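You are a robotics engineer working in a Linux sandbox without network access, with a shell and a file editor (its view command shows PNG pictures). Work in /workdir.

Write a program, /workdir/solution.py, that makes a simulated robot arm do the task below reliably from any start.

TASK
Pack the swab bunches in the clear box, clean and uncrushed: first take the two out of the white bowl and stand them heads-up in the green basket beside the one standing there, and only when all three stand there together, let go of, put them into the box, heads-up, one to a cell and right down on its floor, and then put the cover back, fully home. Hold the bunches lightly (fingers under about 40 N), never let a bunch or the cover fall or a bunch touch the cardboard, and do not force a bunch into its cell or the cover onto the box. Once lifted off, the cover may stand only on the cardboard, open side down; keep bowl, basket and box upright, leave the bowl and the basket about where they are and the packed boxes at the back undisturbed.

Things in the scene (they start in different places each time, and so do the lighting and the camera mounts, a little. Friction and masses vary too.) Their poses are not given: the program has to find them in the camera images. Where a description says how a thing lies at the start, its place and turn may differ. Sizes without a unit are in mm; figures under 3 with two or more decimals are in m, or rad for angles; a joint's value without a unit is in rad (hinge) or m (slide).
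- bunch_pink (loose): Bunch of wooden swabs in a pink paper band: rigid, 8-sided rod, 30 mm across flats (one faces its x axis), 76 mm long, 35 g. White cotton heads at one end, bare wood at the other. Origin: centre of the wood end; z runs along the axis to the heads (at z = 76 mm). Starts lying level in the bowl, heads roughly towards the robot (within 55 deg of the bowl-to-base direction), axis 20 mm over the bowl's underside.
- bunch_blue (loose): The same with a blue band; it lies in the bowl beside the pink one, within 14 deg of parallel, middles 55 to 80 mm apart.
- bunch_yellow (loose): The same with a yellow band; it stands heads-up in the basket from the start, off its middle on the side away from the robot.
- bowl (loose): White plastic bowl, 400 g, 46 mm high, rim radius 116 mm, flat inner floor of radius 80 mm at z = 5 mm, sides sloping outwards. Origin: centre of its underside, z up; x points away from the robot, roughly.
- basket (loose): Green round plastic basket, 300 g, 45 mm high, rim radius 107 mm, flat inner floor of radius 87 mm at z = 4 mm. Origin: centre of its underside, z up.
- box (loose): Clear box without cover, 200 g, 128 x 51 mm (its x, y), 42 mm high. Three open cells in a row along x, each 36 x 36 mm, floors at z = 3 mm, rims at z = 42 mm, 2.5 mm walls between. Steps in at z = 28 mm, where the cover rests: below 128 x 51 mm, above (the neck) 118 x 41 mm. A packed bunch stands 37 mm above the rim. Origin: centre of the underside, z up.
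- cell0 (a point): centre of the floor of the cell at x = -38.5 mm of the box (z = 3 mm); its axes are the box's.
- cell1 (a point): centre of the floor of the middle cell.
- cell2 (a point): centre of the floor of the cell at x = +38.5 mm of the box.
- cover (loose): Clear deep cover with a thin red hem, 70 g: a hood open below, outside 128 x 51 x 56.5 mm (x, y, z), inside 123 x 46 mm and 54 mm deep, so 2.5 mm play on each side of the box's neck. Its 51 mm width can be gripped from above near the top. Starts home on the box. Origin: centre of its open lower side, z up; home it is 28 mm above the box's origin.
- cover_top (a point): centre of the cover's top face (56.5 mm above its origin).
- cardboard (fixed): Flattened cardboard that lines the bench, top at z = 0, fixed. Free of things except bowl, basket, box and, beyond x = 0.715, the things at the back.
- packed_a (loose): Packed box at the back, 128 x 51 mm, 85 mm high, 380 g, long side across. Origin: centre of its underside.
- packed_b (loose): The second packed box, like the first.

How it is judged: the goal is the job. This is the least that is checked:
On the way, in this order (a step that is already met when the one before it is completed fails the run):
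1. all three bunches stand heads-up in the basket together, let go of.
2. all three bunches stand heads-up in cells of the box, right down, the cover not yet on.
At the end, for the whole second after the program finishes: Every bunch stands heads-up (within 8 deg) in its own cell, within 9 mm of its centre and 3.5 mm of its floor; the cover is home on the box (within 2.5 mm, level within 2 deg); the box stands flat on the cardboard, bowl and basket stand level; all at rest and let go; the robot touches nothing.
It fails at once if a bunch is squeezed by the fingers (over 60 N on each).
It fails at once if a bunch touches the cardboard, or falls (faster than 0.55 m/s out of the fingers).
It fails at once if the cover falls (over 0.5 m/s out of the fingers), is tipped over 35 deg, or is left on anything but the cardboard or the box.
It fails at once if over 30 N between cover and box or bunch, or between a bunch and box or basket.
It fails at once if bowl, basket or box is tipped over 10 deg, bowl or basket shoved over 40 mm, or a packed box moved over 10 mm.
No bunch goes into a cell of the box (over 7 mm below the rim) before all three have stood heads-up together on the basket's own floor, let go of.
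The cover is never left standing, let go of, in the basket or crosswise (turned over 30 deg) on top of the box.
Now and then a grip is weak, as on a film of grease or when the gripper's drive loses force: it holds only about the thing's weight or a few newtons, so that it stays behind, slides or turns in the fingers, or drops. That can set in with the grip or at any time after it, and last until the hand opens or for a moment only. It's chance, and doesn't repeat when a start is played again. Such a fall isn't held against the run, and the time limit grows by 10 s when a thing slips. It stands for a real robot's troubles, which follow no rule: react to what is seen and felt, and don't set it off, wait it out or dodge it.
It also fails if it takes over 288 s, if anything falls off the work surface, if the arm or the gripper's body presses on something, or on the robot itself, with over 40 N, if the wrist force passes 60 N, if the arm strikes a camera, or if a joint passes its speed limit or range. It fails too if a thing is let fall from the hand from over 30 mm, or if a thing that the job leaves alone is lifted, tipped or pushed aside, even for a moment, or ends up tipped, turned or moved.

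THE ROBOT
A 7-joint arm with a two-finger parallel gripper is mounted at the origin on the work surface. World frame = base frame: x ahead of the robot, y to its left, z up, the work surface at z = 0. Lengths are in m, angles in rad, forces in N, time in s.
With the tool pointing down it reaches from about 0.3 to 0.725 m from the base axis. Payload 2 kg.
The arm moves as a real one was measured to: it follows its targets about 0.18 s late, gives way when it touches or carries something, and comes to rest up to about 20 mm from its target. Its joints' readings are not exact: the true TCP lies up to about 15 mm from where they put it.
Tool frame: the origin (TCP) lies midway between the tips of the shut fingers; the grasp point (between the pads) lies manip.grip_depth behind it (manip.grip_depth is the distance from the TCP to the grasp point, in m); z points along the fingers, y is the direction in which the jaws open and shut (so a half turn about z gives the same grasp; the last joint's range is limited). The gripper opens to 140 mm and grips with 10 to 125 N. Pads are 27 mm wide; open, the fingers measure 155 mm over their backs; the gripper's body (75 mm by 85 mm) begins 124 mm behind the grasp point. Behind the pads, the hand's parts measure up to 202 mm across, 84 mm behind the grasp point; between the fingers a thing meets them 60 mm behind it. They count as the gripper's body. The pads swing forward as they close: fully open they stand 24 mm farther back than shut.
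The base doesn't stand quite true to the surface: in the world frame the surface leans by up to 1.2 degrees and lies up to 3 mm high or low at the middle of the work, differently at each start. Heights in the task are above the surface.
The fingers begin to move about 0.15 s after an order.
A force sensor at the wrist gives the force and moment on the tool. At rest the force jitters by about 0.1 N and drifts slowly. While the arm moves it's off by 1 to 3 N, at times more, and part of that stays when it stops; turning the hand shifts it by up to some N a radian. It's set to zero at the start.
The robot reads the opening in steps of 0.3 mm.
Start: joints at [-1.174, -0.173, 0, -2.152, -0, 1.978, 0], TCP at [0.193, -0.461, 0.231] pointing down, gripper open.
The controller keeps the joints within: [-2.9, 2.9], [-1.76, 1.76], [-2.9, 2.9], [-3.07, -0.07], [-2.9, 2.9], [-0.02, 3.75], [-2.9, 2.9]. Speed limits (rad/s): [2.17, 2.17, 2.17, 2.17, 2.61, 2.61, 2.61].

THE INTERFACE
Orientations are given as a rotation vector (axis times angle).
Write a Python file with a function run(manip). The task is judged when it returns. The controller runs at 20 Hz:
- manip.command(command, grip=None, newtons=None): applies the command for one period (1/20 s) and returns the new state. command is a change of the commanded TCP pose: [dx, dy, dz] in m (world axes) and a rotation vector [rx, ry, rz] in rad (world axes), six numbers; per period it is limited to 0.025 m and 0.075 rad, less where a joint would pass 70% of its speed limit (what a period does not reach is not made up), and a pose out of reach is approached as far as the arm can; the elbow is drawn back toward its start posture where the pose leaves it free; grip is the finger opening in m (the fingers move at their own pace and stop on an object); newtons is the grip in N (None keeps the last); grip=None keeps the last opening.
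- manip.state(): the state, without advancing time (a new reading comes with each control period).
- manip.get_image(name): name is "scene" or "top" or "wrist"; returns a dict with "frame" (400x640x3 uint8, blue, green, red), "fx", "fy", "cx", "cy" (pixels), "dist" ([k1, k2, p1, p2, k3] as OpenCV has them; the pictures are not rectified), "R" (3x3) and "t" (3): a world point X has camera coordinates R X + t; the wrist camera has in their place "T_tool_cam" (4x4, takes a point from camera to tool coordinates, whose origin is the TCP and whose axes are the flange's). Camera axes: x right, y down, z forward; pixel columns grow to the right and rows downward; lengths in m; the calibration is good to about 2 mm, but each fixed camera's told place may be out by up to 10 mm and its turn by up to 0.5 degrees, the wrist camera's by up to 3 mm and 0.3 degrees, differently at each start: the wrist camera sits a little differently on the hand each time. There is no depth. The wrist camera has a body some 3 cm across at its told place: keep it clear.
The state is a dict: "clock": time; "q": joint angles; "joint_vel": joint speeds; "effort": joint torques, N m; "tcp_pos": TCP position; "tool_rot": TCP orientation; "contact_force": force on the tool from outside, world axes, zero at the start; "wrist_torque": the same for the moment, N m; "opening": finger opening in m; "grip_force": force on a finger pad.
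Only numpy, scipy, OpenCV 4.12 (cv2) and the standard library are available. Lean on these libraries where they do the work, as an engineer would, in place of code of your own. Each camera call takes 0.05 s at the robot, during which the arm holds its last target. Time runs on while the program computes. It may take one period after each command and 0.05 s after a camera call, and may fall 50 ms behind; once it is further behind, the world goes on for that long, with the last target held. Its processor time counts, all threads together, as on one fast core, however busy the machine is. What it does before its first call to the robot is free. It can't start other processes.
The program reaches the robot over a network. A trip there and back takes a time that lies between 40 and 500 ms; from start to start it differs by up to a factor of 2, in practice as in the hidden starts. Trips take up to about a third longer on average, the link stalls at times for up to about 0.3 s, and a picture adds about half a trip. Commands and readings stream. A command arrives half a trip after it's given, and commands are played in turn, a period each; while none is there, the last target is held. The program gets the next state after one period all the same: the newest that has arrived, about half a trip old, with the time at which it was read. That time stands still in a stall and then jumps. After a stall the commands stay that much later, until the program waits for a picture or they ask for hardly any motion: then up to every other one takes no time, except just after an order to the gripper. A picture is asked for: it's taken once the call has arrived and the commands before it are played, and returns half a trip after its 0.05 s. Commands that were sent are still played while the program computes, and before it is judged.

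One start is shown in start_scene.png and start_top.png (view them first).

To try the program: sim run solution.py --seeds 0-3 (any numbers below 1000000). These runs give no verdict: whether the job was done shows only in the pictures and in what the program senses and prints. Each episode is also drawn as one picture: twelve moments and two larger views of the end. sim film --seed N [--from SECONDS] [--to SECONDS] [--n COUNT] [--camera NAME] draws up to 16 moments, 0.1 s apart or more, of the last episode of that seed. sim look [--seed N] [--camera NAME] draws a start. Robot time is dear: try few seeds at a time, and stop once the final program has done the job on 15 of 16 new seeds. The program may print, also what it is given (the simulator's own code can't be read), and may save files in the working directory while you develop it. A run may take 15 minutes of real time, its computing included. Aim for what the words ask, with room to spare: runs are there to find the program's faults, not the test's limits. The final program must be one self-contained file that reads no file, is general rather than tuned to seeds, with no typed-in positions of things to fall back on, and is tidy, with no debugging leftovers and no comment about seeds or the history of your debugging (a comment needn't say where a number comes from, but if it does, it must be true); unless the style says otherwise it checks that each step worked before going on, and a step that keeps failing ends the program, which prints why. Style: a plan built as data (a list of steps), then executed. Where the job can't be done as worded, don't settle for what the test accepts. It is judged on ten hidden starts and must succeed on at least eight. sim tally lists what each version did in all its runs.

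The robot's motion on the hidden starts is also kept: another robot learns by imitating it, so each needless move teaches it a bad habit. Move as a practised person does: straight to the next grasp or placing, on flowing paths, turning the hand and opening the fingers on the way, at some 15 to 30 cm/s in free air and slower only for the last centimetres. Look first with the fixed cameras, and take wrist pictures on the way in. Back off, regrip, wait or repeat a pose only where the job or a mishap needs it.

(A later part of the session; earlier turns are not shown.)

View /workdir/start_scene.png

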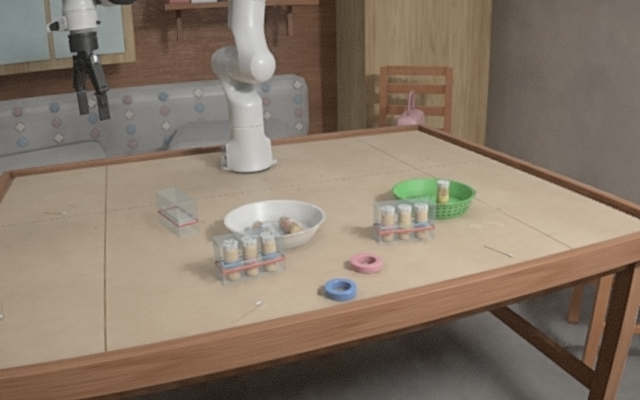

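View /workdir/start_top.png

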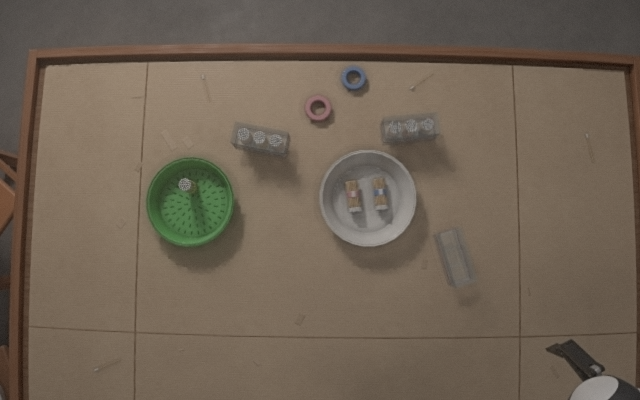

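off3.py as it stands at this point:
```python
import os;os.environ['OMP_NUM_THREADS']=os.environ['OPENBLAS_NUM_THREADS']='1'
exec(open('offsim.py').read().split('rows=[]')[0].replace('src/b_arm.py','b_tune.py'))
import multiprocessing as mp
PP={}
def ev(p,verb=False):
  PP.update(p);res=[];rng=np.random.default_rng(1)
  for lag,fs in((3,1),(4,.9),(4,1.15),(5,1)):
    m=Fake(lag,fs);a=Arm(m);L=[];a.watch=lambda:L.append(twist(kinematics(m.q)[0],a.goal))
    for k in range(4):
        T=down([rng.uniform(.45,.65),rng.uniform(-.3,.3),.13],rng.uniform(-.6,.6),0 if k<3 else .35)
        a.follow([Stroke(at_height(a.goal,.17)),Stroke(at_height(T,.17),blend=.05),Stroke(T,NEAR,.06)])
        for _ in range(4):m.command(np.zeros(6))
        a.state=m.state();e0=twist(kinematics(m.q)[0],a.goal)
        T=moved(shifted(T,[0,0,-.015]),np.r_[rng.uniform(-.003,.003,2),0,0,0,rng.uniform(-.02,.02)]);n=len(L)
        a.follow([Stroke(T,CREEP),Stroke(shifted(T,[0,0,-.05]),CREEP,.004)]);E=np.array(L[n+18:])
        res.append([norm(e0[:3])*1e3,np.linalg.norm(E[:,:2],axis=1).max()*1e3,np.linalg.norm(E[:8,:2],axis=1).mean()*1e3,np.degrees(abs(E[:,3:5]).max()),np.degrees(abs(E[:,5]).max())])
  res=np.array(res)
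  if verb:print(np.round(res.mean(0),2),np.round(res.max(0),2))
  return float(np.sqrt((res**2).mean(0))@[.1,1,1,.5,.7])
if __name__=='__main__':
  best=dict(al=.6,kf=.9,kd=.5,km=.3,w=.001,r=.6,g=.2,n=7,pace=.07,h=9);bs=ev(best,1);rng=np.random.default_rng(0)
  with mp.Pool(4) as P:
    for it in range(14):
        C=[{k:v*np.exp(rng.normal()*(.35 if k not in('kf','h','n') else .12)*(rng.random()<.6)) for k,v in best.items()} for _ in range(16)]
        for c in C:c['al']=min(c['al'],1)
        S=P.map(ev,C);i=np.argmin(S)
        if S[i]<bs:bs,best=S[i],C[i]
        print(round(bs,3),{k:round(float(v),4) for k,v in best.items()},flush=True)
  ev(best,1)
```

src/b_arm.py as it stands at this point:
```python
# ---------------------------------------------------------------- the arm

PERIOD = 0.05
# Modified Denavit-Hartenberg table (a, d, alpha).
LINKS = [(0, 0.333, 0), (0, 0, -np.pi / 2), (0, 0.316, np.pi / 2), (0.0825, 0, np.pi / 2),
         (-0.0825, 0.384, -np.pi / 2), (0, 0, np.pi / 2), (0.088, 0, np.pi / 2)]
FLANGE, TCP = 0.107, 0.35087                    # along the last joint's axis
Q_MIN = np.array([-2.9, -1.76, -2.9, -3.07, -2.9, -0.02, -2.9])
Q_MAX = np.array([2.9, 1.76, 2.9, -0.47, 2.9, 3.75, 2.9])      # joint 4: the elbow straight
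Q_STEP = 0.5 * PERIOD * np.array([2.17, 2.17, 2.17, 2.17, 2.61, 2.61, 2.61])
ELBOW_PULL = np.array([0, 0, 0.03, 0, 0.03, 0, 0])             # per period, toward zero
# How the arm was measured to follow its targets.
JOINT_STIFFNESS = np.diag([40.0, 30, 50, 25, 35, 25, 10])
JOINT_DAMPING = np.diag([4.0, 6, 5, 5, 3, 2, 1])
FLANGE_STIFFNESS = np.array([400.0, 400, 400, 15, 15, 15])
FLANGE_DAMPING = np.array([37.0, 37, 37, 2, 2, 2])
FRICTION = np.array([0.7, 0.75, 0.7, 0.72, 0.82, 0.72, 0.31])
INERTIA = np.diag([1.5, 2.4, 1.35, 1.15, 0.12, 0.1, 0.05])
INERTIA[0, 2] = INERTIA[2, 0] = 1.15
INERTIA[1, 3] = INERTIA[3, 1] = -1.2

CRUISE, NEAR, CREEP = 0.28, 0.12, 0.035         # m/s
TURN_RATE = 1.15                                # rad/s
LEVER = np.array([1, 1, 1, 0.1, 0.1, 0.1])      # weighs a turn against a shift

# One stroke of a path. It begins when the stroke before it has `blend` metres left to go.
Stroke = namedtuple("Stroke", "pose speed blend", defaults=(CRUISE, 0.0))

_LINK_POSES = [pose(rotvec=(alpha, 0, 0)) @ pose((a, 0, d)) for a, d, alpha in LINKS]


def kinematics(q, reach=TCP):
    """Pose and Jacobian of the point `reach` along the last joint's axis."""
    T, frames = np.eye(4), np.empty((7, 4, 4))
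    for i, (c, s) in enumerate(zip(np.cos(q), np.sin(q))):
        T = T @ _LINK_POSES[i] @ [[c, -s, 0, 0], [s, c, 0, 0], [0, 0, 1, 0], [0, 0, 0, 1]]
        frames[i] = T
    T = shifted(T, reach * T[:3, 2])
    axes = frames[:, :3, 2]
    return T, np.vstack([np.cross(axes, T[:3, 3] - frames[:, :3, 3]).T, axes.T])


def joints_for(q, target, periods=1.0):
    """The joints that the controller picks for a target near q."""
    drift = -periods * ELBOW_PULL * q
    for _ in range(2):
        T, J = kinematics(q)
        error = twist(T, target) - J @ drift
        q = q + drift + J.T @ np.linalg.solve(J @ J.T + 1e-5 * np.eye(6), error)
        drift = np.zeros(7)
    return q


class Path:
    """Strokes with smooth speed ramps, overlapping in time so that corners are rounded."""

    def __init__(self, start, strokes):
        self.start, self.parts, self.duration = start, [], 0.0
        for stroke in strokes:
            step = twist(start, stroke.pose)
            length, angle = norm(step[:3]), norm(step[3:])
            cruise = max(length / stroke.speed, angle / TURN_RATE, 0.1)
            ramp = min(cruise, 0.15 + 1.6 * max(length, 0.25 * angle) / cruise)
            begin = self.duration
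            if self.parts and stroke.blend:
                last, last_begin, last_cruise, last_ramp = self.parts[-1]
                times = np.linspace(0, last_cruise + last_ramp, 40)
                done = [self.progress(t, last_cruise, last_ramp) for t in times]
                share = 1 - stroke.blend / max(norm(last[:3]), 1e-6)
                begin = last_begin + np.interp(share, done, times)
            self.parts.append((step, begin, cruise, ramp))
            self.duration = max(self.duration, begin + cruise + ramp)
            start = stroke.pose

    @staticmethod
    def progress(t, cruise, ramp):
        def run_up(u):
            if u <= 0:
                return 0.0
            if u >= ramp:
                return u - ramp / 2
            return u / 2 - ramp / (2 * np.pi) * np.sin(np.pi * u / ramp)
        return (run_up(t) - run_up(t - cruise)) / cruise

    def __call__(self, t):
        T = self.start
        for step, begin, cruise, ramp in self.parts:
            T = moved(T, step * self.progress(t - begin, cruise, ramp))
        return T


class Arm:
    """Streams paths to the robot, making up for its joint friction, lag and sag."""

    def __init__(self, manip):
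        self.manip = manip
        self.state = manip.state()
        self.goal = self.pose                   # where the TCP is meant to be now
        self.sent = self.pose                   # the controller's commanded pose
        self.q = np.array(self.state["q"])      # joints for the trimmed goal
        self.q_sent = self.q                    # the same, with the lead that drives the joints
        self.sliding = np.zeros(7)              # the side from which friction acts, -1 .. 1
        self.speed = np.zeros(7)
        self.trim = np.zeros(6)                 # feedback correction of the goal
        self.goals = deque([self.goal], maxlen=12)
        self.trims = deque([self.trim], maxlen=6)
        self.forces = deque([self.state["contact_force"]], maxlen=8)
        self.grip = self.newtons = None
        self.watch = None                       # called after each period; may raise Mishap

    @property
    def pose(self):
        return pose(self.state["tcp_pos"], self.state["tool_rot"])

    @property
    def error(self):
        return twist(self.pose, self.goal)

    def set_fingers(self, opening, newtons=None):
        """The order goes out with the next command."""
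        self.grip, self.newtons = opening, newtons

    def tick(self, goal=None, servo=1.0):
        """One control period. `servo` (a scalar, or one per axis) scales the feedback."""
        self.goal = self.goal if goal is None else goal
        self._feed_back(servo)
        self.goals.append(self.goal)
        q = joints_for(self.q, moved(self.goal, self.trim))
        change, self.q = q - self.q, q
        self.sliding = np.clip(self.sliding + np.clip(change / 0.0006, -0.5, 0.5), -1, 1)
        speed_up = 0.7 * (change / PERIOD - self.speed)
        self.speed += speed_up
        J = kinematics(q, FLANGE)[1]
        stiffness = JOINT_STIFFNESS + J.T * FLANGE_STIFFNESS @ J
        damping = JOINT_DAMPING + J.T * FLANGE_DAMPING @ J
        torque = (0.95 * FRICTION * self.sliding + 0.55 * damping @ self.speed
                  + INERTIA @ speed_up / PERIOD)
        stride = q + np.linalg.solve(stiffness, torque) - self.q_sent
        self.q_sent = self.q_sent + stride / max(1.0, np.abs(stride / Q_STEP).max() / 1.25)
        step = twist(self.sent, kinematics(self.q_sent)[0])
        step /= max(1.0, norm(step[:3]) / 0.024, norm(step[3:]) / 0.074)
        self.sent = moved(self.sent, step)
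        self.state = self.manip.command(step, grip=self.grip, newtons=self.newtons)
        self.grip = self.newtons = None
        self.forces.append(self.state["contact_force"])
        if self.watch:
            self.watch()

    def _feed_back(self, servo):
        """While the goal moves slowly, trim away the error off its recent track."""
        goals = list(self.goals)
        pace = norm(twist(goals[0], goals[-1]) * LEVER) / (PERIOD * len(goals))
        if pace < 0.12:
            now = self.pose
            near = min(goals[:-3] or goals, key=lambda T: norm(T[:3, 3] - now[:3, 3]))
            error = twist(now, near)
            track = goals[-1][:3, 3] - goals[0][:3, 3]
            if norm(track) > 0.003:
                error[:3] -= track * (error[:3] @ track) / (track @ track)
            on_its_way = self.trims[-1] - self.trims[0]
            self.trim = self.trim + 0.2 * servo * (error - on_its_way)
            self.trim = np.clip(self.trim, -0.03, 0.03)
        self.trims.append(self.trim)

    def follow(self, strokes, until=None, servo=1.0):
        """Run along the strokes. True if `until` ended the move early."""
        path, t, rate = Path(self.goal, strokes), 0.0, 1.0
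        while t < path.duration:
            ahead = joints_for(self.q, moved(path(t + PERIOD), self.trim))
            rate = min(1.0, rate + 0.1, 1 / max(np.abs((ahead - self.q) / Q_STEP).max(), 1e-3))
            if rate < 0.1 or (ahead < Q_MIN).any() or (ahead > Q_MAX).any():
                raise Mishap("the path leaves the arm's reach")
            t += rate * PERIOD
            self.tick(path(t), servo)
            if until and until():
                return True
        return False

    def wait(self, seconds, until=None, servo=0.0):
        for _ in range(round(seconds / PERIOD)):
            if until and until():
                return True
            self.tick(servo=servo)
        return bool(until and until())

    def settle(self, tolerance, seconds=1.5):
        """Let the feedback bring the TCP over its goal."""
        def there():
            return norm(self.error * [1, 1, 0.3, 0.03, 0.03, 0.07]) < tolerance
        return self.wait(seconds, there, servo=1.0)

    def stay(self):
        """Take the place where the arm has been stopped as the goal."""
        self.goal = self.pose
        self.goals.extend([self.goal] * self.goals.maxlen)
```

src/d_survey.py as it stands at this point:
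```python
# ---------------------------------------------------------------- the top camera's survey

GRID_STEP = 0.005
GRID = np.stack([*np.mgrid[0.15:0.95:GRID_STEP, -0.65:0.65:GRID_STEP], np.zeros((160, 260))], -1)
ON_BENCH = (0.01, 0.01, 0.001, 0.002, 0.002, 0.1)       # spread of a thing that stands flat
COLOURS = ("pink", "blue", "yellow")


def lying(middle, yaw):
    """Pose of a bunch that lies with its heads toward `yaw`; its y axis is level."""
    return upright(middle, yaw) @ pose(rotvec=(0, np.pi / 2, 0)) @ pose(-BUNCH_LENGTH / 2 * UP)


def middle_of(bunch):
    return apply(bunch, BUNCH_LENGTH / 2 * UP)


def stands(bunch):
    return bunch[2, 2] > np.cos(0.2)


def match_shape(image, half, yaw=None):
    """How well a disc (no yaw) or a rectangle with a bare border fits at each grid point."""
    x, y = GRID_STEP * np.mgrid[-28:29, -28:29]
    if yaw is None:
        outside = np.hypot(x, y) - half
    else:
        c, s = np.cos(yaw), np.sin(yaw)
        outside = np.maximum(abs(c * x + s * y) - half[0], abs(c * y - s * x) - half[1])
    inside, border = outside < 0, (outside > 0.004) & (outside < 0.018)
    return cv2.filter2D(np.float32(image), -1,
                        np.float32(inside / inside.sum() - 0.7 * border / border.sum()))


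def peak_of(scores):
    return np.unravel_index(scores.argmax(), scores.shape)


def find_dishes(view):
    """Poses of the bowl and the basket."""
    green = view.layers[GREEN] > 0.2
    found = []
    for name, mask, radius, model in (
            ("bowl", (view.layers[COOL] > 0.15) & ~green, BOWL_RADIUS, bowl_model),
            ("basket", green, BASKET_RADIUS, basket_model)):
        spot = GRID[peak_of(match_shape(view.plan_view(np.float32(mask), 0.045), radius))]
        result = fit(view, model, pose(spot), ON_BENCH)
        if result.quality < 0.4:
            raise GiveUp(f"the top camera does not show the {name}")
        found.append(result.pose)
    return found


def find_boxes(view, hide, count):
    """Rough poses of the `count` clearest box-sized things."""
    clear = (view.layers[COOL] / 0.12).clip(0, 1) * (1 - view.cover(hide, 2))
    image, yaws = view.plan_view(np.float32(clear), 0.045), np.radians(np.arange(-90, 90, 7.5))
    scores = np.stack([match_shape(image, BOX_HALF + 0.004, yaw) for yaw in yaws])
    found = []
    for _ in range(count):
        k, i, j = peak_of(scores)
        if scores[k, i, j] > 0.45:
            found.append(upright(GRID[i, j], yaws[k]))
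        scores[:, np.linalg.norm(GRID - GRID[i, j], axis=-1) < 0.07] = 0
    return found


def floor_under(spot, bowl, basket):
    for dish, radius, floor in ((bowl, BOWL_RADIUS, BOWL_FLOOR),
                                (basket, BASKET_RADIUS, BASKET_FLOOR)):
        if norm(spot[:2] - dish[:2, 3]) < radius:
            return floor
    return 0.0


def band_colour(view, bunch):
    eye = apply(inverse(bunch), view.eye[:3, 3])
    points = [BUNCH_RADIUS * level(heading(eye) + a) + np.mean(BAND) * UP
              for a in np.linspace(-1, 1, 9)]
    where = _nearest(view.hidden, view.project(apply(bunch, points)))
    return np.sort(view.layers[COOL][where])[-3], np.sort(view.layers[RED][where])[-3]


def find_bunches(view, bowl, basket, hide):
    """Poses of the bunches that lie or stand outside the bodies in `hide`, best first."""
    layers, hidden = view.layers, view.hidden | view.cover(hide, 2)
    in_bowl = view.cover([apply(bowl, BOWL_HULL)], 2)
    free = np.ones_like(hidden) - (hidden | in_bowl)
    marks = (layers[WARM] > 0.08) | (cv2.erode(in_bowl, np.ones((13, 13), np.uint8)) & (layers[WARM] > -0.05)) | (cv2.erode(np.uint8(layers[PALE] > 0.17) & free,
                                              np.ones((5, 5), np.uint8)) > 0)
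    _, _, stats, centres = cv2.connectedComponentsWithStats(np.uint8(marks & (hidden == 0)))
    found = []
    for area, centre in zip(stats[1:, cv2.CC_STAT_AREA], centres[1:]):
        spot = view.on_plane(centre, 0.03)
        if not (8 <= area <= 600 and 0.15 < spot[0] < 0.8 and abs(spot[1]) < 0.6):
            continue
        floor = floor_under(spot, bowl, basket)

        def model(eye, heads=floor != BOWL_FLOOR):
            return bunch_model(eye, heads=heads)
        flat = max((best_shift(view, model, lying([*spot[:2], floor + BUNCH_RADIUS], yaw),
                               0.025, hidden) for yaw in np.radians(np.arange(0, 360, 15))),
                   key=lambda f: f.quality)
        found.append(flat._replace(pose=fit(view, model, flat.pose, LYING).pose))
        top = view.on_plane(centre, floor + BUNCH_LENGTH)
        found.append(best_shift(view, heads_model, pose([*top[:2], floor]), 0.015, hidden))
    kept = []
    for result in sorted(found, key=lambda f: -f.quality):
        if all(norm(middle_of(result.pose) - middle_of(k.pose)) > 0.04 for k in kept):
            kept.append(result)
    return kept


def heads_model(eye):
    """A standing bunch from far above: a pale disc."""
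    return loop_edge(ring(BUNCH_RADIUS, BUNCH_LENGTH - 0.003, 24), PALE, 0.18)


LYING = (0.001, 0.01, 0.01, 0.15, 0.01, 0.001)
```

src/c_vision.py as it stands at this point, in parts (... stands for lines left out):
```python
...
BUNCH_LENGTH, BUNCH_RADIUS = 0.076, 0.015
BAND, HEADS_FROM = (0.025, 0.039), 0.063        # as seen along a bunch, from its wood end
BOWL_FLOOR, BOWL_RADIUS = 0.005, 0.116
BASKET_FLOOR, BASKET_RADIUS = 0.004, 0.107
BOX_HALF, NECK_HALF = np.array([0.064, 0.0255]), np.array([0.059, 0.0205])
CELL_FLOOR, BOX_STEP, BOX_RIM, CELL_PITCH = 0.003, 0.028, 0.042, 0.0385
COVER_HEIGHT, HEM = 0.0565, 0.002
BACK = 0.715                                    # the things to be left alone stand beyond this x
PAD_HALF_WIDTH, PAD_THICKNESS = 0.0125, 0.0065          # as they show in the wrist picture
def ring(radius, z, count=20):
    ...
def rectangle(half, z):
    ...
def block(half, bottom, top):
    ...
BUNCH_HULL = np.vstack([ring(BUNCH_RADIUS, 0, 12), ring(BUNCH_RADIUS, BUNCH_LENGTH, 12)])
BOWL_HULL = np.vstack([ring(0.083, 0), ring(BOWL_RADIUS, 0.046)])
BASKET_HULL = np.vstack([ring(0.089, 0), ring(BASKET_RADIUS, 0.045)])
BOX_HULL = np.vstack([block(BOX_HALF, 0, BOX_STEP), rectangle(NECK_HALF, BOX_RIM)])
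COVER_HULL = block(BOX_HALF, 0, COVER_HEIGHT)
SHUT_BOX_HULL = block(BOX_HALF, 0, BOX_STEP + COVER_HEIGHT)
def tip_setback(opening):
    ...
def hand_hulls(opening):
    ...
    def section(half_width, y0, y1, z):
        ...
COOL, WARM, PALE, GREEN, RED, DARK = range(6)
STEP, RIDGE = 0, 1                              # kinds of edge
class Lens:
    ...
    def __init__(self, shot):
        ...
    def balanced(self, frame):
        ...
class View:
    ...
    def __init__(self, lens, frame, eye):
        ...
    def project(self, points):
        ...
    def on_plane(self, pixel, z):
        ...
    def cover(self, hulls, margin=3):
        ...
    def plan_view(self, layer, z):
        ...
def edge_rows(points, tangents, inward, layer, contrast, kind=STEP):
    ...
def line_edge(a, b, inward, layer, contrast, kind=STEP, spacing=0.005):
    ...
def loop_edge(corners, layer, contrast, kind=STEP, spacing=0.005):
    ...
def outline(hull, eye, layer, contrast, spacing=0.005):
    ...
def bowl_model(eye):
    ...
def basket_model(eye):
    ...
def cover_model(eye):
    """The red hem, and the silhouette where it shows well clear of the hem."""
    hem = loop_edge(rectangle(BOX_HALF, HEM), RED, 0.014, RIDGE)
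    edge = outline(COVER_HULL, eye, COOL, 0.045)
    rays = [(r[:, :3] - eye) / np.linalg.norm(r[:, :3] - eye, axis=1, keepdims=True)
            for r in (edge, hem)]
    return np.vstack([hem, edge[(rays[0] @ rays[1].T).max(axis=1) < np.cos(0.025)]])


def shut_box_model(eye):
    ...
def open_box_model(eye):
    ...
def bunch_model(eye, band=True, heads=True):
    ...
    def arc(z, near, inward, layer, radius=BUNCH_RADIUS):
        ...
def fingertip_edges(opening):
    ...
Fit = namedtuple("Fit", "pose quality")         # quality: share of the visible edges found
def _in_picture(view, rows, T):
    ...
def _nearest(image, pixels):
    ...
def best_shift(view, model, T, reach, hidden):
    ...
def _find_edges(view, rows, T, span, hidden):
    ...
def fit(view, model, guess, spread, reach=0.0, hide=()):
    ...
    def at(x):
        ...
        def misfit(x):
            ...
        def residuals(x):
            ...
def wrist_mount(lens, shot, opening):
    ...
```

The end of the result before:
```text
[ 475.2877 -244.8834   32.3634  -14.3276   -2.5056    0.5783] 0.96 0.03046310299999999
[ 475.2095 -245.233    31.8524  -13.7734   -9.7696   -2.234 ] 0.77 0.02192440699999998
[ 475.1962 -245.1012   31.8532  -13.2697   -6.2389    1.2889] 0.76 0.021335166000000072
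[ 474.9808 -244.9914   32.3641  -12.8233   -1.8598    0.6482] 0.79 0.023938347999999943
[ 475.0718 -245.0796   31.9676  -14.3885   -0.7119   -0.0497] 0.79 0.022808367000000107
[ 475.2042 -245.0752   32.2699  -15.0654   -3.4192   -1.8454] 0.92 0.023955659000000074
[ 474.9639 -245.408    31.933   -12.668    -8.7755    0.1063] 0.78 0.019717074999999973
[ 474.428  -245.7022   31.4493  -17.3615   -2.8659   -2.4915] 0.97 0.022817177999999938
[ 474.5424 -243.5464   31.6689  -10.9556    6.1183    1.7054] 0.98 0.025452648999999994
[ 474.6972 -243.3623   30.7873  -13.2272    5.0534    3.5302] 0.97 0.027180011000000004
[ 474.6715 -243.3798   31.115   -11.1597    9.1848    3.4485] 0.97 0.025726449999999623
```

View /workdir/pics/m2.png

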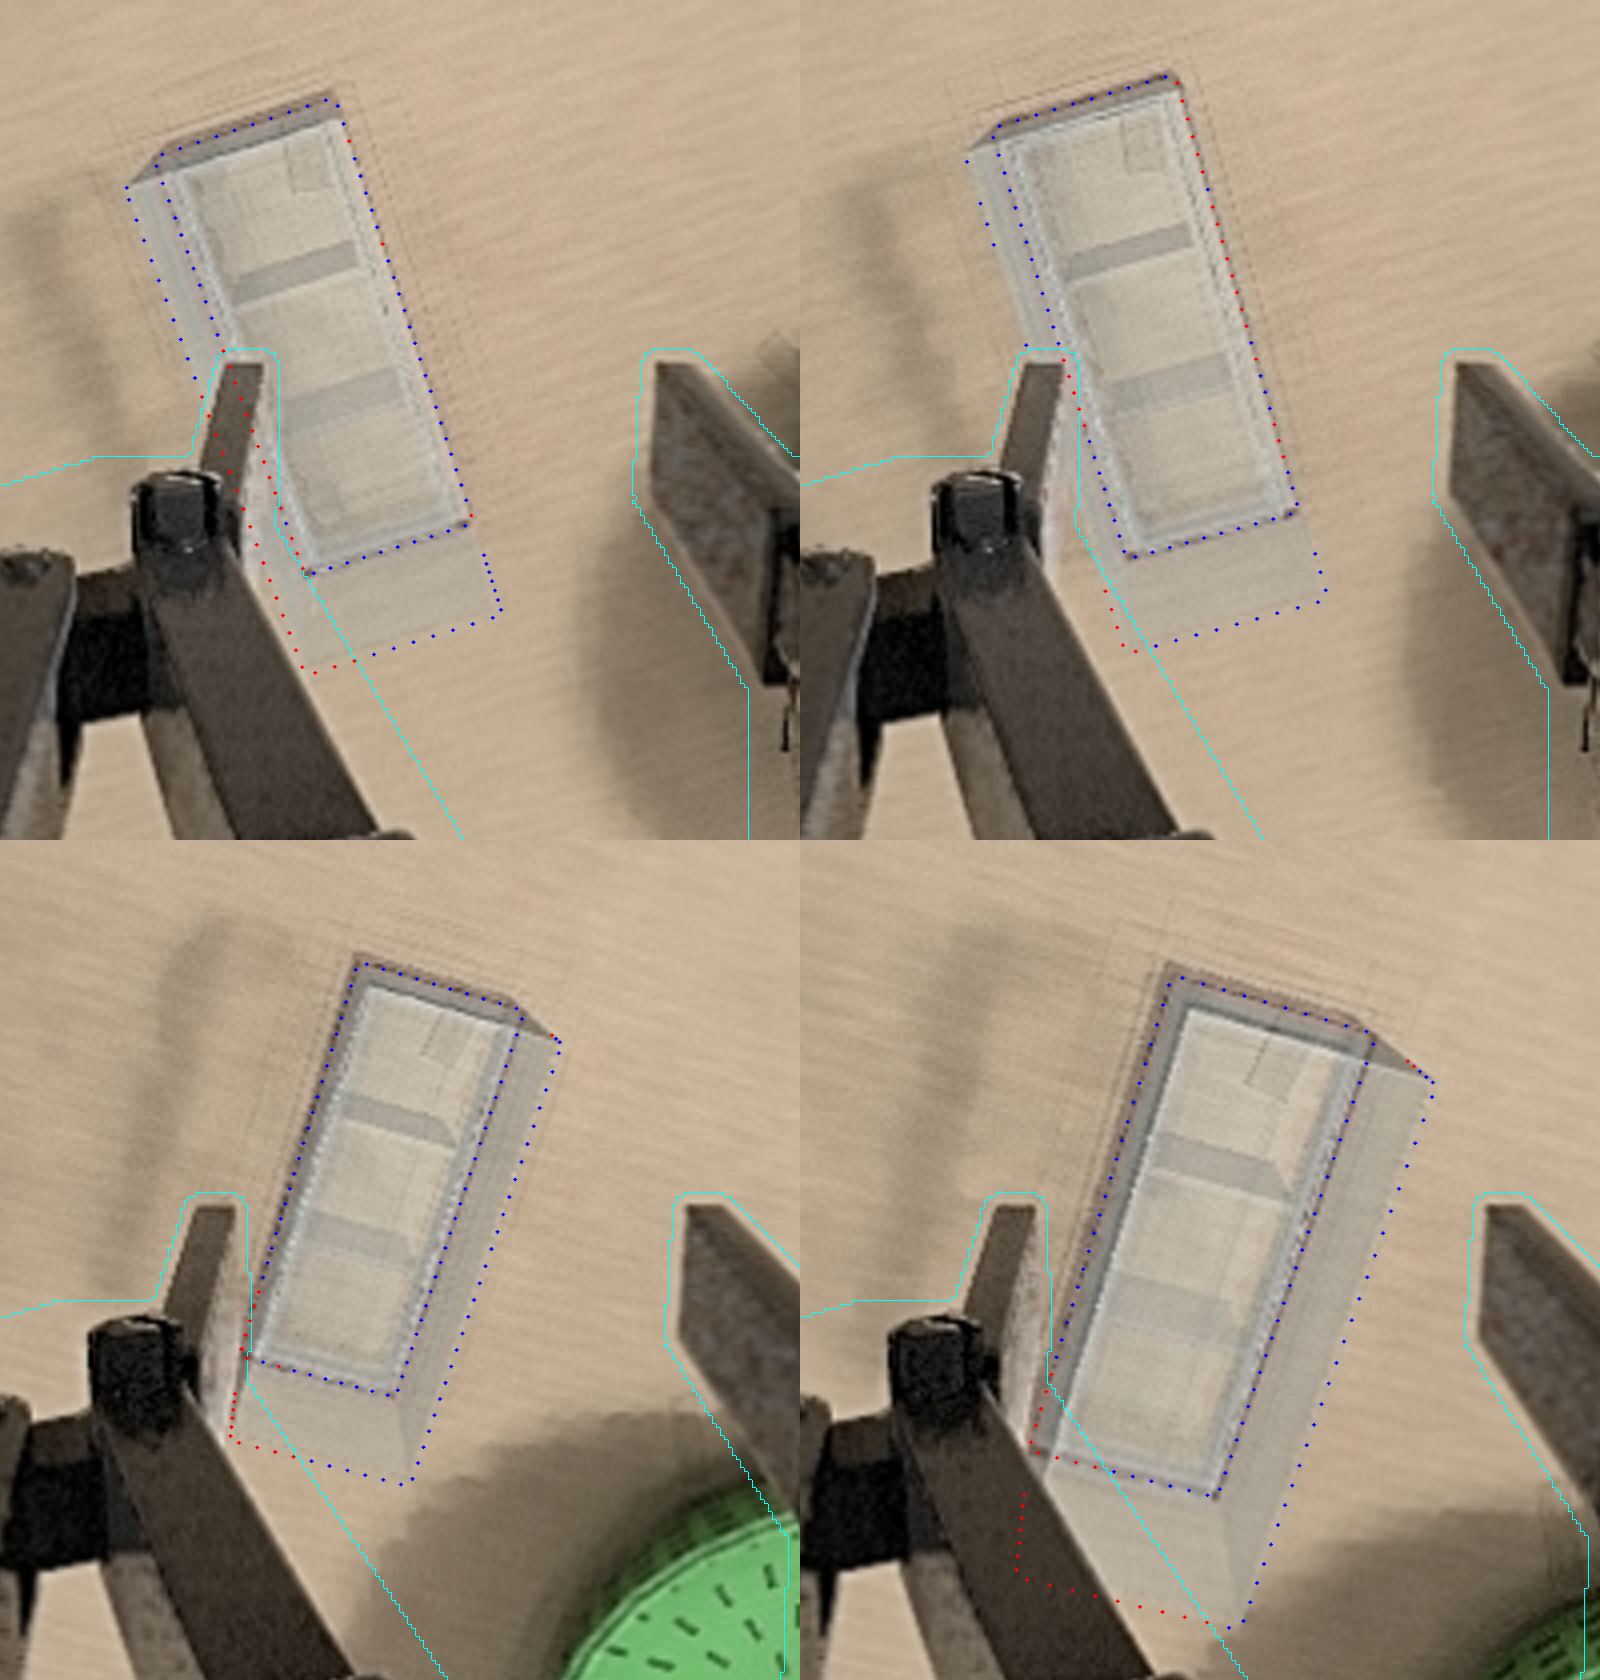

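```bash
cd /workdir; sed -i 's/RED, 0.014, RIDGE/RED, 0.011, RIDGE/' src/c_vision.py
python3 - <<'E'
s=open('src/b_arm.py').read()
s=s.replace('''        self.goals.extend([self.goal] * self.goals.maxlen)
''','''        self.goals.extend([self.goal] * self.goals.maxlen)
        self.q, self.speed = joints_for(self.q, moved(self.goal, self.trim)), np.zeros(7)

    def follow_to_contact(self, strokes, newtons, linger=0.0):
        """Run along the strokes until something pushes back from below. True if it did."""
        def pushed():
            return self.forces[-1] - np.median(list(self.forces)[:-5]) > newtons
        self.forces.extend([self.state["contact_force"][2]] * self.forces.maxlen)
        if self.follow(strokes, pushed) or self.wait(linger, pushed):
            self.stay()
            return True
        return False
''').replace('deque([self.state["contact_force"]], maxlen=8)','deque(maxlen=30)          # recent upward forces').replace('self.forces.append(self.state["contact_force"])','self.forces.append(self.state["contact_force"][2])')
open('src/b_arm.py','w').write(s)
s=open('src/d_survey.py').read()
s=s[:s.index('def band_colour')]+s[s.index('def find_bunches'):]
s=s.replace('COLOURS = ("pink", "blue", "yellow")\n','LYING = (0.001, 0.01, 0.01, 0.15, 0.01, 0.001)          # the same for a lying bunch\n').replace('\n\nLYING = (0.001, 0.01, 0.01, 0.15, 0.01, 0.001)\n','\n\n')
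s=s.replace("    return kept\n","    return [result.pose for result in kept if result.quality > 0.6]\n")
open('src/d_survey.py','w').write(s)
E
cat > src/e_reach.py <<'E'
# ---------------------------------------------------------------- where the hand can go

# The hand, the wrist and its camera as spheres (x, y, z, radius) in the tool frame.
HAND = np.array([(0, s * y, z, r) for s in (1, -1) for y, z, r in (
    (0.028, -0.012, 0.014), (0.028, -0.04, 0.014), (0.045, -0.075, 0.024), (0.04, -0.11, 0.026))]
    + [(0, 0, -0.17, 0.05), (0, 0, -0.22, 0.05), (0, 0, -0.28, 0.055), (0, 0, -0.35, 0.07),
       (-0.08, 0.02, -0.222, 0.025)])


def hand(position, yaw, tilt=0.0):
    """Tool pose pointing down, or `tilt` toward `yaw`; the camera is on the side away from it."""
    return upright(position, yaw) @ pose(rotvec=(0, -tilt, 0)) @ pose(rotvec=(np.pi, 0, 0))


def half_turned(tool):
    return tool @ pose(rotvec=(0, 0, np.pi))


def box_posts(T, height):
    """A box as upright cylinders (x, y, radius, height)."""
    return [(*apply(T, (x, 0, 0))[:2], 0.031, height) for x in (-0.045, -0.015, 0.015, 0.045)]


def clearance(spheres, posts):
    posts = np.array(posts)
    across = np.linalg.norm(spheres[:, None, :2] - posts[:, :2], axis=-1) - posts[:, 2]
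    above = spheres[:, None, 2] - posts[:, 3]
    return (np.hypot(across.clip(0), above.clip(0)) - spheres[:, 3:]).min()


def hand_clearance(tool, posts):
    return clearance(np.column_stack([apply(tool, HAND[:, :3]), HAND[:, 3]]), posts)


def effort_of(q, targets):
    """Seconds, roughly, to pass through the poses (inf if the arm cannot), and the last joints."""
    seconds = 0.0
    for target in targets:
        start = kinematics(q)[0]
        step = twist(start, target)
        length = max(norm(step[:3]) / CRUISE, norm(step[3:]) / TURN_RATE)
        count = 1 + int(length / 0.2)
        for k in range(1, count + 1):
            there = joints_for(q, moved(start, step * k / count), length / count / PERIOD)
            margin = np.minimum(there - Q_MIN, Q_MAX - there)
            if margin.min() < 0.12 or margin[3] < 0.3:
                return np.inf, q
            seconds += max(length / count, 1.5 * PERIOD * np.abs((there - q) / Q_STEP).max())
            q = there
        seconds += 3 * max(0.0, 0.55 - margin.min())
    return seconds, q


def easiest(q, options, enough=4):
    """The quickest of the first few options that are within reach.

    An option is (penalty in seconds, poses to pass through, result).
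    """
    rated = []
    for penalty, targets, result in options:
        seconds = penalty + effort_of(q, targets)[0]
        if np.isfinite(seconds):
            rated.append((seconds, len(rated), result))
        if len(rated) == enough:
            break
    if not rated:
        raise GiveUp("no hand pose for the next move is within reach and clear of the things")
    return min(rated)[2]


E
cat > src/f_job.py <<'E'
# ---------------------------------------------------------------- the job

GRIP_NEWTONS = 22.0
BUNCH_OPENING, COVER_OPENING = 0.048, 0.074
GRIP_DEPTH = 0.024              # how far the fingertips reach down a standing bunch or the cover
PICK_TILT = np.radians(25)      # the hand leans toward the heads of a lying bunch
TRAVEL = 0.16                   # TCP height at which a hanging bunch clears everything
FIRST_LOOK = 0.035              # how far a thing may be from where the top camera saw it
SEEN = 0.45                     # least quality of a fit that counts

LOOSE, IN_BASKET, IN_CELL, IN_HAND, ON_BOX, PARKED = (
    "loose", "in the basket", "in a cell", "in the hand", "on the box", "parked")


class Lost(Mishap):
    """A thing is not where it should be; the top camera has to find it."""


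class Thing:
    def __init__(self, name, T, place, width, model, hull):
        self.name, self.pose, self.place = name, T, place
        self.width, self.model, self.hull = width, model, hull
        self.cell = None                # which cell a packed bunch is in
        self.flats = None               # heading of a flat of a standing bunch, if known

    def __str__(self):
        return self.name

    @property
    def body(self):
        return apply(self.pose, self.hull)


def in_jaws(T):
    """A pose in the tool frame, squared up and centred as the shut jaws force it to be."""
    return pose((T[0, 3], 0, T[2, 3]), (0, np.arctan2(T[0, 2], T[2, 2]), 0))


class Job:
    """What is known of the scene, and the steps that change it.

    Poses are kept as the arm's joint readings put them, which is what the wrist camera gives.
    """

    def __init__(self, manip):
        self.manip, self.arm = manip, Arm(manip)
        self.arm.watch = self.watch_grip
        top, wrist = manip.get_image("top"), manip.get_image("wrist")
        self.top_lens, self.wrist_lens = Lens(top), Lens(wrist)
        self.mount = wrist_mount(self.wrist_lens, wrist, self.arm.state["opening"])
        self.lean = np.eye(4)           # how the bench leans
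        self.held = self.in_hand = None
        self.all_stood = self.cells_checked = self.shut_checked = False

        view = self.top_view(top)
        self.bowl, self.basket = find_dishes(view)
        dishes = [apply(self.bowl, BOWL_HULL), apply(self.basket, BASKET_HULL)]
        boxes = sorted(find_boxes(view, dishes, 3), key=lambda T: T[0, 3])
        if not boxes or boxes[0][0, 3] > BACK:
            raise GiveUp("the top camera does not show the box")
        self.box = fit(view, shut_box_model, boxes[0], ON_BENCH, 0.012, dishes).pose
        self.packed = boxes[1:]
        self.cover = Thing("the cover", shifted(self.box, BOX_STEP * UP), ON_BOX,
                           2 * BOX_HALF[1], cover_model, COVER_HULL)
        self.bunches = []
        for T in find_bunches(view, self.bowl, self.basket, self.box_bodies())[:3]:
            if not stands(T) and T[:2, 2] @ T[:2, 3] > 0:       # the heads start toward the robot
                T = lying(middle_of(T), heading(-T[:, 2]))
            self.bunches.append(Thing(f"bunch {len(self.bunches) + 1}", T,
                                      IN_BASKET if stands(T) else LOOSE,
                                      2 * BUNCH_RADIUS, bunch_model, BUNCH_HULL))
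        if len(self.bunches) < 3:
            raise GiveUp("the top camera does not show three bunches")

    # ---- seeing

    def top_view(self, shot):
        from_world = np.eye(4)
        from_world[:3, :3], from_world[:3, 3] = shot["R"], shot["t"]
        return View(self.top_lens, shot["frame"], inverse(from_world))

    def look(self):
        """A wrist picture, with the hand masked out."""
        frame = self.manip.get_image("wrist")["frame"]
        self.arm.state = self.manip.state()
        tool = self.arm.pose
        view = View(self.wrist_lens, frame, tool @ self.mount)
        view.hidden |= view.cover([apply(tool, part)
                                   for part in hand_hulls(self.arm.state["opening"])])
        return view

    def box_bodies(self):
        return [apply(T, SHUT_BOX_HULL) for T in (self.box, *self.packed)]

    def those(self, place):
        return [bunch for bunch in self.bunches if bunch.place == place]

    def flat(self, position, yaw):
        """Pose of a thing that stands flat on the leaning bench."""
        return shifted(self.lean @ upright((0, 0, 0), yaw), position)

    def measure_dish(self, view, dish, model, place):
        """Find a dish in the wrist picture, and move the bunches in it along."""
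        hide = [self.held.body] if self.held else []
        result = fit(view, model, self.flat(dish[:3, 3], 0),
                     (0.01, 0.01, 0.01, 0.003, 0.003, 1e-4), FIRST_LOOK, hide)
        if result.quality < 0.3:
            return dish
        for bunch in self.those(place):
            if apart(bunch.pose, dish) < BOWL_RADIUS:
                bunch.pose = shifted(bunch.pose, result.pose[:3, 3] - dish[:3, 3])
        return result.pose

    def measure_box(self, view):
        hide = [bunch.body for bunch in self.bunches if bunch.place in (IN_CELL, IN_HAND)]
        result = fit(view, open_box_model, self.box, (0.002, 0.002, 5e-4, 1e-3, 1e-3, 0.015),
                     0.008, hide)

    def measure_held(self, view):
        """See how the thing sits between the fingers; it may have slid or turned."""
        thing, tool = self.held, self.arm.pose
        spread = (0.003, 3e-4, 0.003, 0.003, 0.02, 0.002)
        result = fit(view, thing.model, tool @ self.in_hand, spread)
        if result.quality < SEEN:
            pads = pose((0, 0, -0.01))
            guesses = [tool @ pads @ pose(rotvec=(0, turn, 0)) @ inverse(pads) @ self.in_hand
                       @ pose((0, 0, slide))
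                       for turn in np.radians(np.arange(-96, 97, 6))
                       for slide in np.arange(-0.024, 0.041, 0.004)]
            guesses.sort(key=lambda T: -best_shift(view, thing.model, T, 0, view.hidden).quality)
            result = max([result] + [fit(view, thing.model, T, 3 * np.array(spread))
                                     for T in guesses[:4]], key=lambda f: f.quality)
        if result.quality < 0.3:
            raise Mishap(f"cannot see how {thing} sits in the fingers")
        self.in_hand, thing.pose = inverse(tool) @ result.pose, result.pose

    # ---- moving and gripping

    def posts(self, but=None):
        """Everything that stands up from the bench, as cylinders."""
        posts = [post for T in self.packed for post in box_posts(T, 0.09)]
        posts += box_posts(self.box, 0.085 if self.those(IN_CELL) else BOX_RIM)
        if self.cover.place != IN_HAND:
            posts += box_posts(self.cover.pose, self.cover.pose[2, 3] + COVER_HEIGHT)
        return posts + [(*bunch.pose[:2, 3], BUNCH_RADIUS + 0.002, 0.08)
                        for bunch in self.those(IN_BASKET) if bunch is not but]

    def travel(self, target, height=TRAVEL, rise=0.03):
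        """Rise straight by `rise`, swing over at `height` and come down to the target."""
        now = self.arm.goal
        height = max(height, target[2, 3])
        strokes = []
        if height - now[2, 3] > 0.005:
            strokes.append(Stroke(at_height(now, height), CRUISE))
        drop = height - target[2, 3]
        strokes.append(Stroke(at_height(target, height), CRUISE, max(height - now[2, 3] - rise, 0)))
        if drop > 0.001:
            strokes.append(Stroke(target, NEAR, 0.08))
        self.arm.follow(strokes)

    def watch_grip(self):
        thing = self.held
        if thing and self.arm.state["opening"] < thing.width - 0.008:
            self.held = None
            raise Lost(f"{thing} has slipped out of the fingers")

    def take(self, thing, grasp):
        """Come down on a thing that has just been seen, and grip it."""
        arm = self.arm
        over = shifted(grasp, 0.04 * UP)
        if arm.follow_to_contact([Stroke(over, NEAR), Stroke(grasp, 0.08, 0.012)], 6.0):
            raise Mishap(f"the fingers struck something on the way down to {thing}")
        arm.set_fingers(0.0, GRIP_NEWTONS)
        arm.wait(0.2, servo=1.0)
        arm.wait(1.0, lambda: arm.state["grip_force"] > 0.5 * GRIP_NEWTONS)
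        arm.wait(0.05)
        if abs(arm.state["opening"] - thing.width - 0.001) > 0.005 \
                or arm.state["grip_force"] < 0.4 * GRIP_NEWTONS:
            raise Mishap(f"the fingers have no good hold of {thing}")
        self.in_hand = in_jaws(inverse(arm.pose) @ thing.pose)
        self.held, thing.place = thing, IN_HAND

    def tool_for(self, T):
        """The tool pose that puts the held thing at T."""
        return T @ inverse(self.in_hand)

    def lower(self, target, slow_from):
        """Lower the held thing onto `target` until it touches; how far above that it stops."""
        arm, tool, down = self.arm, self.tool_for(target), -target[:3, 2]
        strokes = [Stroke(shifted(tool, -slow_from * down), 0.07),
                   Stroke(shifted(tool, 0.01 * down), CREEP, 0.004)]
        touched = arm.follow_to_contact(strokes, 2.5, 0.4)

        def gap():
            return ((arm.pose @ self.in_hand)[:3, 3] - target[:3, 3]) @ -down
        if not touched or abs(gap()) > 0.005:
            self.measure_held(self.look())
        return gap()

    def let_go(self, place):
        arm, thing = self.arm, self.held
        thing.pose, thing.place, self.held = arm.pose @ self.in_hand, place, None
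        arm.set_fingers(thing.width + 0.02)
        if not arm.wait(1.5, lambda: arm.state["opening"] > thing.width + 0.005):
            raise GiveUp("the fingers do not open")

    # ---- steps

    def pick_cover(self):
        cover, first = self.cover, self.cover.place == ON_BOX
        top = pose((0, 0, COVER_HEIGHT - GRIP_DEPTH), (np.pi, 0, 0))
        self.arm.set_fingers(COVER_OPENING)
        self.travel(shifted(cover.pose @ top, (0.07 if first else 0.06) * UP), 0.15)
        view = self.look()
        tilt = 0.02 if first else 0.003
        result = fit(view, cover_model, cover.pose, (0.01, 0.01, 0.01, tilt, tilt, 0.1),
                     FIRST_LOOK if first else 0.015)
        if result.quality < SEEN:
            raise Lost("the cover is not where it was")
        cover.pose = result.pose
        if first:
            self.box = cover.pose @ pose(-BOX_STEP * UP)
            self.lean = pose(rotvec=np.cross(UP, self.box[:3, 2]))
        self.take(cover, cover.pose @ top)
        cover.pose = self.arm.pose @ self.in_hand

    def parking_spot(self):
        """The free patch of cardboard that is nearest to the box."""
        posts = [(*self.bowl[:2, 3], BOWL_RADIUS, 1), (*self.basket[:2, 3], BASKET_RADIUS, 1),
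                 *box_posts(self.box, 1), *(p for T in self.packed for p in box_posts(T, 1)),
                 *((*middle_of(bunch.pose)[:2], 0.045, 1) for bunch in self.those(LOOSE))]
        for distance in np.arange(0.1, 0.3, 0.02):
            spots = []
            for angle in np.radians(np.arange(0, 360, 15)):
                T = self.box @ pose(distance * level(angle))
                spheres = np.array([(x, y, 0, r) for x, y, r, _ in box_posts(T, 0)])
                if 0.36 < norm(T[:2, 3]) < 0.68 and T[0, 3] > 0.25 and abs(T[1, 3]) < 0.5 \
                        and spheres[:, 0].max() < BACK - 0.05 and clearance(spheres, posts) > 0.035:
                    spots.append(T)
            if spots:
                return min(spots, key=lambda T: apart(T, self.basket))
        raise GiveUp("there is no room on the cardboard for the cover")

    def facing(self, T):
        """T or its half turn, whichever the held cover is nearer to."""
        return T if T[:3, 0] @ (self.arm.pose @ self.in_hand)[:3, 0] > 0 else half_turned(T)

    def park_cover(self):
        spot = self.facing(self.parking_spot())
        over = self.tool_for(shifted(spot, 0.045 * UP))
        self.travel(over, self.tool_for(spot)[2, 3] + 0.075, rise=0.035)
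        self.measure_held(self.look())
        if abs(self.lower(spot, 0.012)) > 0.007:
            raise Mishap("the cover does not come down on the cardboard")
        self.let_go(PARKED)

    def pick_lying(self, bunch):
        def grasp_of(T, tilt):
            grip = apply(T, (0, 0, 0.05)) - 0.0045 * UP
            return hand(grip, heading(-T[:, 2]), tilt)

        def over(tool):
            return shifted(tool, 0.075 * UP - 0.02 * level(heading(-bunch.pose[:, 2])))
        posts = self.posts()
        options = [(penalty, [over(turn(grasp_of(bunch.pose, tilt)))], (turn, tilt))
                   for tilt, turn, penalty in (
                       (PICK_TILT, np.copy, 0), (PICK_TILT + 0.3, half_turned, 3))
                   if hand_clearance(turn(grasp_of(bunch.pose, tilt)), posts) > 0.003]
        turn, tilt = easiest(self.arm.q, options)
        self.arm.set_fingers(BUNCH_OPENING)
        self.travel(over(turn(grasp_of(bunch.pose, tilt))), 0.135, rise=0.04)
        view = self.look()
        self.bowl = self.measure_dish(view, self.bowl, bowl_model, LOOSE)
        result = fit(view, lambda eye: bunch_model(eye, heads=False), bunch.pose,
                     (0.003, 0.005, 0.005, 0.1, 0.01, 0.001), 0.012)
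        if result.quality < SEEN:
            raise Lost(f"{bunch} is not where it was")
        bunch.pose = result.pose
        self.take(bunch, turn(grasp_of(bunch.pose, tilt)))

    def basket_spot(self):
        """Where and from which side to stand the held bunch: its pose on the basket's floor."""
        others = [bunch.pose for bunch in self.those(IN_BASKET)]
        posts, now, options = self.posts(), self.arm.goal, []
        first = heading(others[0][:2, 3] - self.basket[:2, 3]) if others else 0.0
        spots = [apply(self.basket, 0.045 * level(first + k * np.pi / 6) + BASKET_FLOOR * UP)
                 for k in range(12)]
        gaps = [min((norm(spot[:2] - T[:2, 3]) for T in others), default=0.075) for spot in spots]
        for spot, gap in zip(spots, gaps):
            if gap < min(0.062, max(gaps)):
                continue
            for yaw in np.radians(np.arange(0, 360, 15)):
                tool = self.tool_for(self.flat(spot, yaw))
                room = hand_clearance(tool, posts)
                if room > 0.01:
                    penalty = 40 * abs(gap - 0.074) + 50 * max(0.0, 0.025 - room)
                    order = penalty + norm(twist(now, tool)[3:]) / TURN_RATE
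                    options.append((order, penalty, [at_height(tool, TRAVEL), tool], (spot, yaw)))
        options.sort(key=lambda option: option[0])
        spot, yaw = easiest(self.arm.q, [option[1:] for option in options], 8)
        return inverse(self.basket) @ self.flat(spot, yaw)

    def stand(self, bunch):
        spot = self.basket_spot()
        self.travel(self.tool_for(shifted(self.basket @ spot, 0.055 * UP)), rise=0.04)
        view = self.look()
        self.measure_held(view)
        self.basket = self.measure_dish(view, self.basket, basket_model, IN_BASKET)
        target = self.basket @ spot
        if norm(twist(self.arm.goal, self.tool_for(target))[3:]) > 0.2:
            raise Mishap(f"{bunch} has turned in the fingers")
        if abs(self.lower(target, 0.014)) > 0.009:
            raise Mishap(f"{bunch} does not come down on the basket's floor")
        self.let_go(IN_BASKET)
        bunch.flats = heading(target[:, 0])

    def grasp_from_above(self, bunch, yaw):
        if bunch.flats is not None:
            yaw += wrap(bunch.flats - yaw, np.pi / 4)
        return self.flat(bunch.pose[:3, 3], yaw) \
            @ pose((0, 0, BUNCH_LENGTH - GRIP_DEPTH), (np.pi, 0, 0))

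    def pick_standing(self, bunch):
        yaw = heading(self.box[:, 0]) + heading(bunch.pose[:, 3]) - heading(self.box[:, 3])
        self.arm.set_fingers(BUNCH_OPENING + 0.004)
        self.travel(shifted(self.grasp_from_above(bunch, yaw), 0.065 * UP), 0.135, rise=0.04)
        view = self.look()
        for other in [bunch] if self.all_stood else self.those(IN_BASKET):
            result = fit(view, bunch_model, self.flat(other.pose[:3, 3], 0),
                         (0.005, 0.005, 0.001, 0.01, 0.01, 1e-3), 0.015)
            if result.quality < SEEN:
                raise Lost(f"{other} does not stand where it did")
            other.pose = result.pose
        self.all_stood = True
        self.take(bunch, self.grasp_from_above(bunch, yaw))

    def cell_pose(self, cell):
        T = self.box @ pose((CELL_PITCH * cell, 0, CELL_FLOOR))
        return T @ pose(rotvec=(0, 0, np.pi))

    def pack(self, bunch, cell):
        self.travel(self.tool_for(shifted(self.cell_pose(cell), 0.09 * UP)), rise=0.04)
        view = self.look()
        self.measure_held(view)
        self.measure_box(view)
        if abs(self.lower(self.cell_pose(cell), BOX_RIM + 0.012)) > 0.005:
            raise Mishap(f"{bunch} does not go down into its cell")
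        self.let_go(IN_CELL)
        bunch.cell = cell

    def check_cells(self):
        self.arm.follow([Stroke(at_height(self.arm.goal, 0.135))])
        self.measure_box(self.look())
        self.cells_checked = True

    def shut(self):
        home = self.facing(self.box @ pose(BOX_STEP * UP))
        over = self.tool_for(shifted(home, 0.066 * UP))
        self.travel(over, over[2, 3] + 0.012, rise=0.085)
        self.measure_held(self.look())
        if abs(self.lower(home, BOX_RIM - BOX_STEP + 0.015)) > 0.004:
            raise Mishap("the cover does not go home")
        self.let_go(ON_BOX)

    def check_shut(self):
        self.arm.follow([Stroke(at_height(self.arm.goal, 0.14))])
        result = fit(self.look(), cover_model, self.cover.pose, (0.005,) * 3 + (0.05,) * 3, 0.008)
        self.shut_checked = True


def make_plan(job):
    """The steps that are left, as (action, arguments)."""
    plan = [(Job.pick_cover,), (Job.park_cover,)]
    loose = sorted(job.those(LOOSE), key=lambda b: b.pose[1, 3])
    for bunch in loose:
        plan += [(Job.pick_lying, bunch), (Job.stand, bunch)]
    for bunch, cell in zip(loose[::-1] + job.those(IN_BASKET), (1, 0, -1)):
        plan += [(Job.pick_standing, bunch), (Job.pack, bunch, cell)]
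    return plan + [(Job.check_cells,), (Job.pick_cover,), (Job.shut,), (Job.check_shut,)]


def run(manip):
    job = Job(manip)
    for action, *arguments in make_plan(job):
        print(job.arm.state["clock"], action.__name__, *arguments)
        action(job, *arguments)
E
cat > wrap_tail.py <<'E'

import pickle,time,traceback
_run=run;LOG=dict(ticks=[],looks=[],fits=[],notes=[]);_fit=fit;_J=[None]
def fit(view,model,guess,spread,reach=0.0,hide=()):
    r=_fit(view,model,guess,spread,reach,hide)
    LOG['fits'].append((len(LOG['looks'])-1,getattr(model,'__name__','?'),guess,spread,reach,list(hide),r.pose,r.quality))
    if LOG['looks']:print('      fit',getattr(model,'__name__','?'),round(r.quality,2),np.round(twist(np.eye(4),inverse(guess)@r.pose)*1e3,1))
    return r
_tick=Arm.tick
def tick(s,*a,**k):
    try:_tick(s,*a,**k)
    finally:LOG['ticks'].append((s.goal,s.state,s.trim,s.sliding,s.q))
Arm.tick=tick
_low=Job.lower
def lower(s,*a,**k):
    g=_low(s,*a,**k);print('      gap',round(g*1e3,1),'lateral',np.round((inverse(a[0])@s.arm.pose@s.in_hand)[:2,3]*1e3,1),'open',round(s.arm.state['opening']*1e3,1),round(s.arm.state['grip_force'],1));return g
Job.lower=lower
class M:
    def __init__(s,m):s.m=m;s.state=m.state;s.command=m.command;s.grip_depth=m.grip_depth;s.n=0
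    def get_image(s,n):
        im=s.m.get_image(n);s.n+=1
        if s.n<=2:LOG['start_'+n]=(im,s.m.state())
        else:
            j=_J[0];LOG['looks'].append((n,im,s.m.state(),len(LOG['ticks']),dict(box=j.box,in_hand=j.in_hand,held=j.held and j.held.name,mount=j.mount)))
        return im
_init=Job.__init__
def init(s,m):_J[0]=s;_init(s,m)
Job.__init__=init
def run(m):
    np.set_printoptions(suppress=True,linewidth=200)
    try:_run(M(m))
    except Exception:print(traceback.format_exc()[-700:])
    k=int(LOG['start_top'][0]['frame'].sum());print('ID',k)
    pickle.dump(LOG,open(f'/workdir/d/r{k}.pkl','wb'))
E
cat > go.sh <<'E'
cd /workdir; cat src/[a-f]_*.py > solution.py; cat solution.py $2 wrap_tail.py > wrapped.py
timeout 3000 sim run wrapped.py --seeds $1 > o.txt; python3 - <<'P'
import re,os
t=open('/workdir/o.txt').read()
for blk in re.split(r'(?=seed \d+: )',t):
    a,b=re.match(r'seed (\d+):',blk),re.search(r'ID (\d+)',blk)
    if a and b: os.rename(f'/workdir/d/r{b[1]}.pkl',f'/workdir/d/run{a[1]}.pkl')
P
E
bash go.sh 0; cat o.txt
```

```text
seed 0: ran (12.37 s, 0.36 s of it while the program computed)
  peaks (forces smoothed over 0.04 s; joint_speed as a share of its limit): {'wrist_N': 5.98, 'joint_speed': 0.48}
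  printed:
    0.0 pick_cover
          fit cover_model 0.9 [ -2.7  -9.2   4.  -11.1  -8.6  30. ]
    4.2 park_cover
          fit cover_model 0.98 [ -0.7  -0.4  -0.3  -0.3 -10.3   0.4]
          gap -2.3 lateral [-0.7 -1.2] open 50.0 23.3
    6.9083 pick_lying bunch 2
          fit bowl_model 0.61 [-1.9 -6.4  9.1  1.1 -1.3  0. ]
          fit <lambda> 0.6 [ -0.2  -7.6  13.4 -74.6   6.   -0. ]
    Traceback (most recent call last):
      File "/workdir/wrapped.py", line 1215, in run
        try:_run(M(m))
            ~~~~^^^^^^
      File "/workdir/wrapped.py", line 1184, in run
        action(job, *arguments)
        ~~~~~~^^^^^^^^^^^^^^^^^
      File "/workdir/wrapped.py", line 1077, in pick_lying
        self.take(bunch, turn(grasp_of(bunch.pose, tilt)))
        ~~~~~~~~~^^^^^^^^^^^^^^^^^^^^^^^^^^^^^^^^^^^^^^^^^
      File "/workdir/wrapped.py", line 970, in take
        raise Mishap(f"the fingers struck something on the way down to {thing}")
    program.Mishap: the fingers struck something on the way down to bunch 2
    
    ID 77464831
seed 0 drawn, picture: /workdir/pics/film_29_0.png
1 run
```

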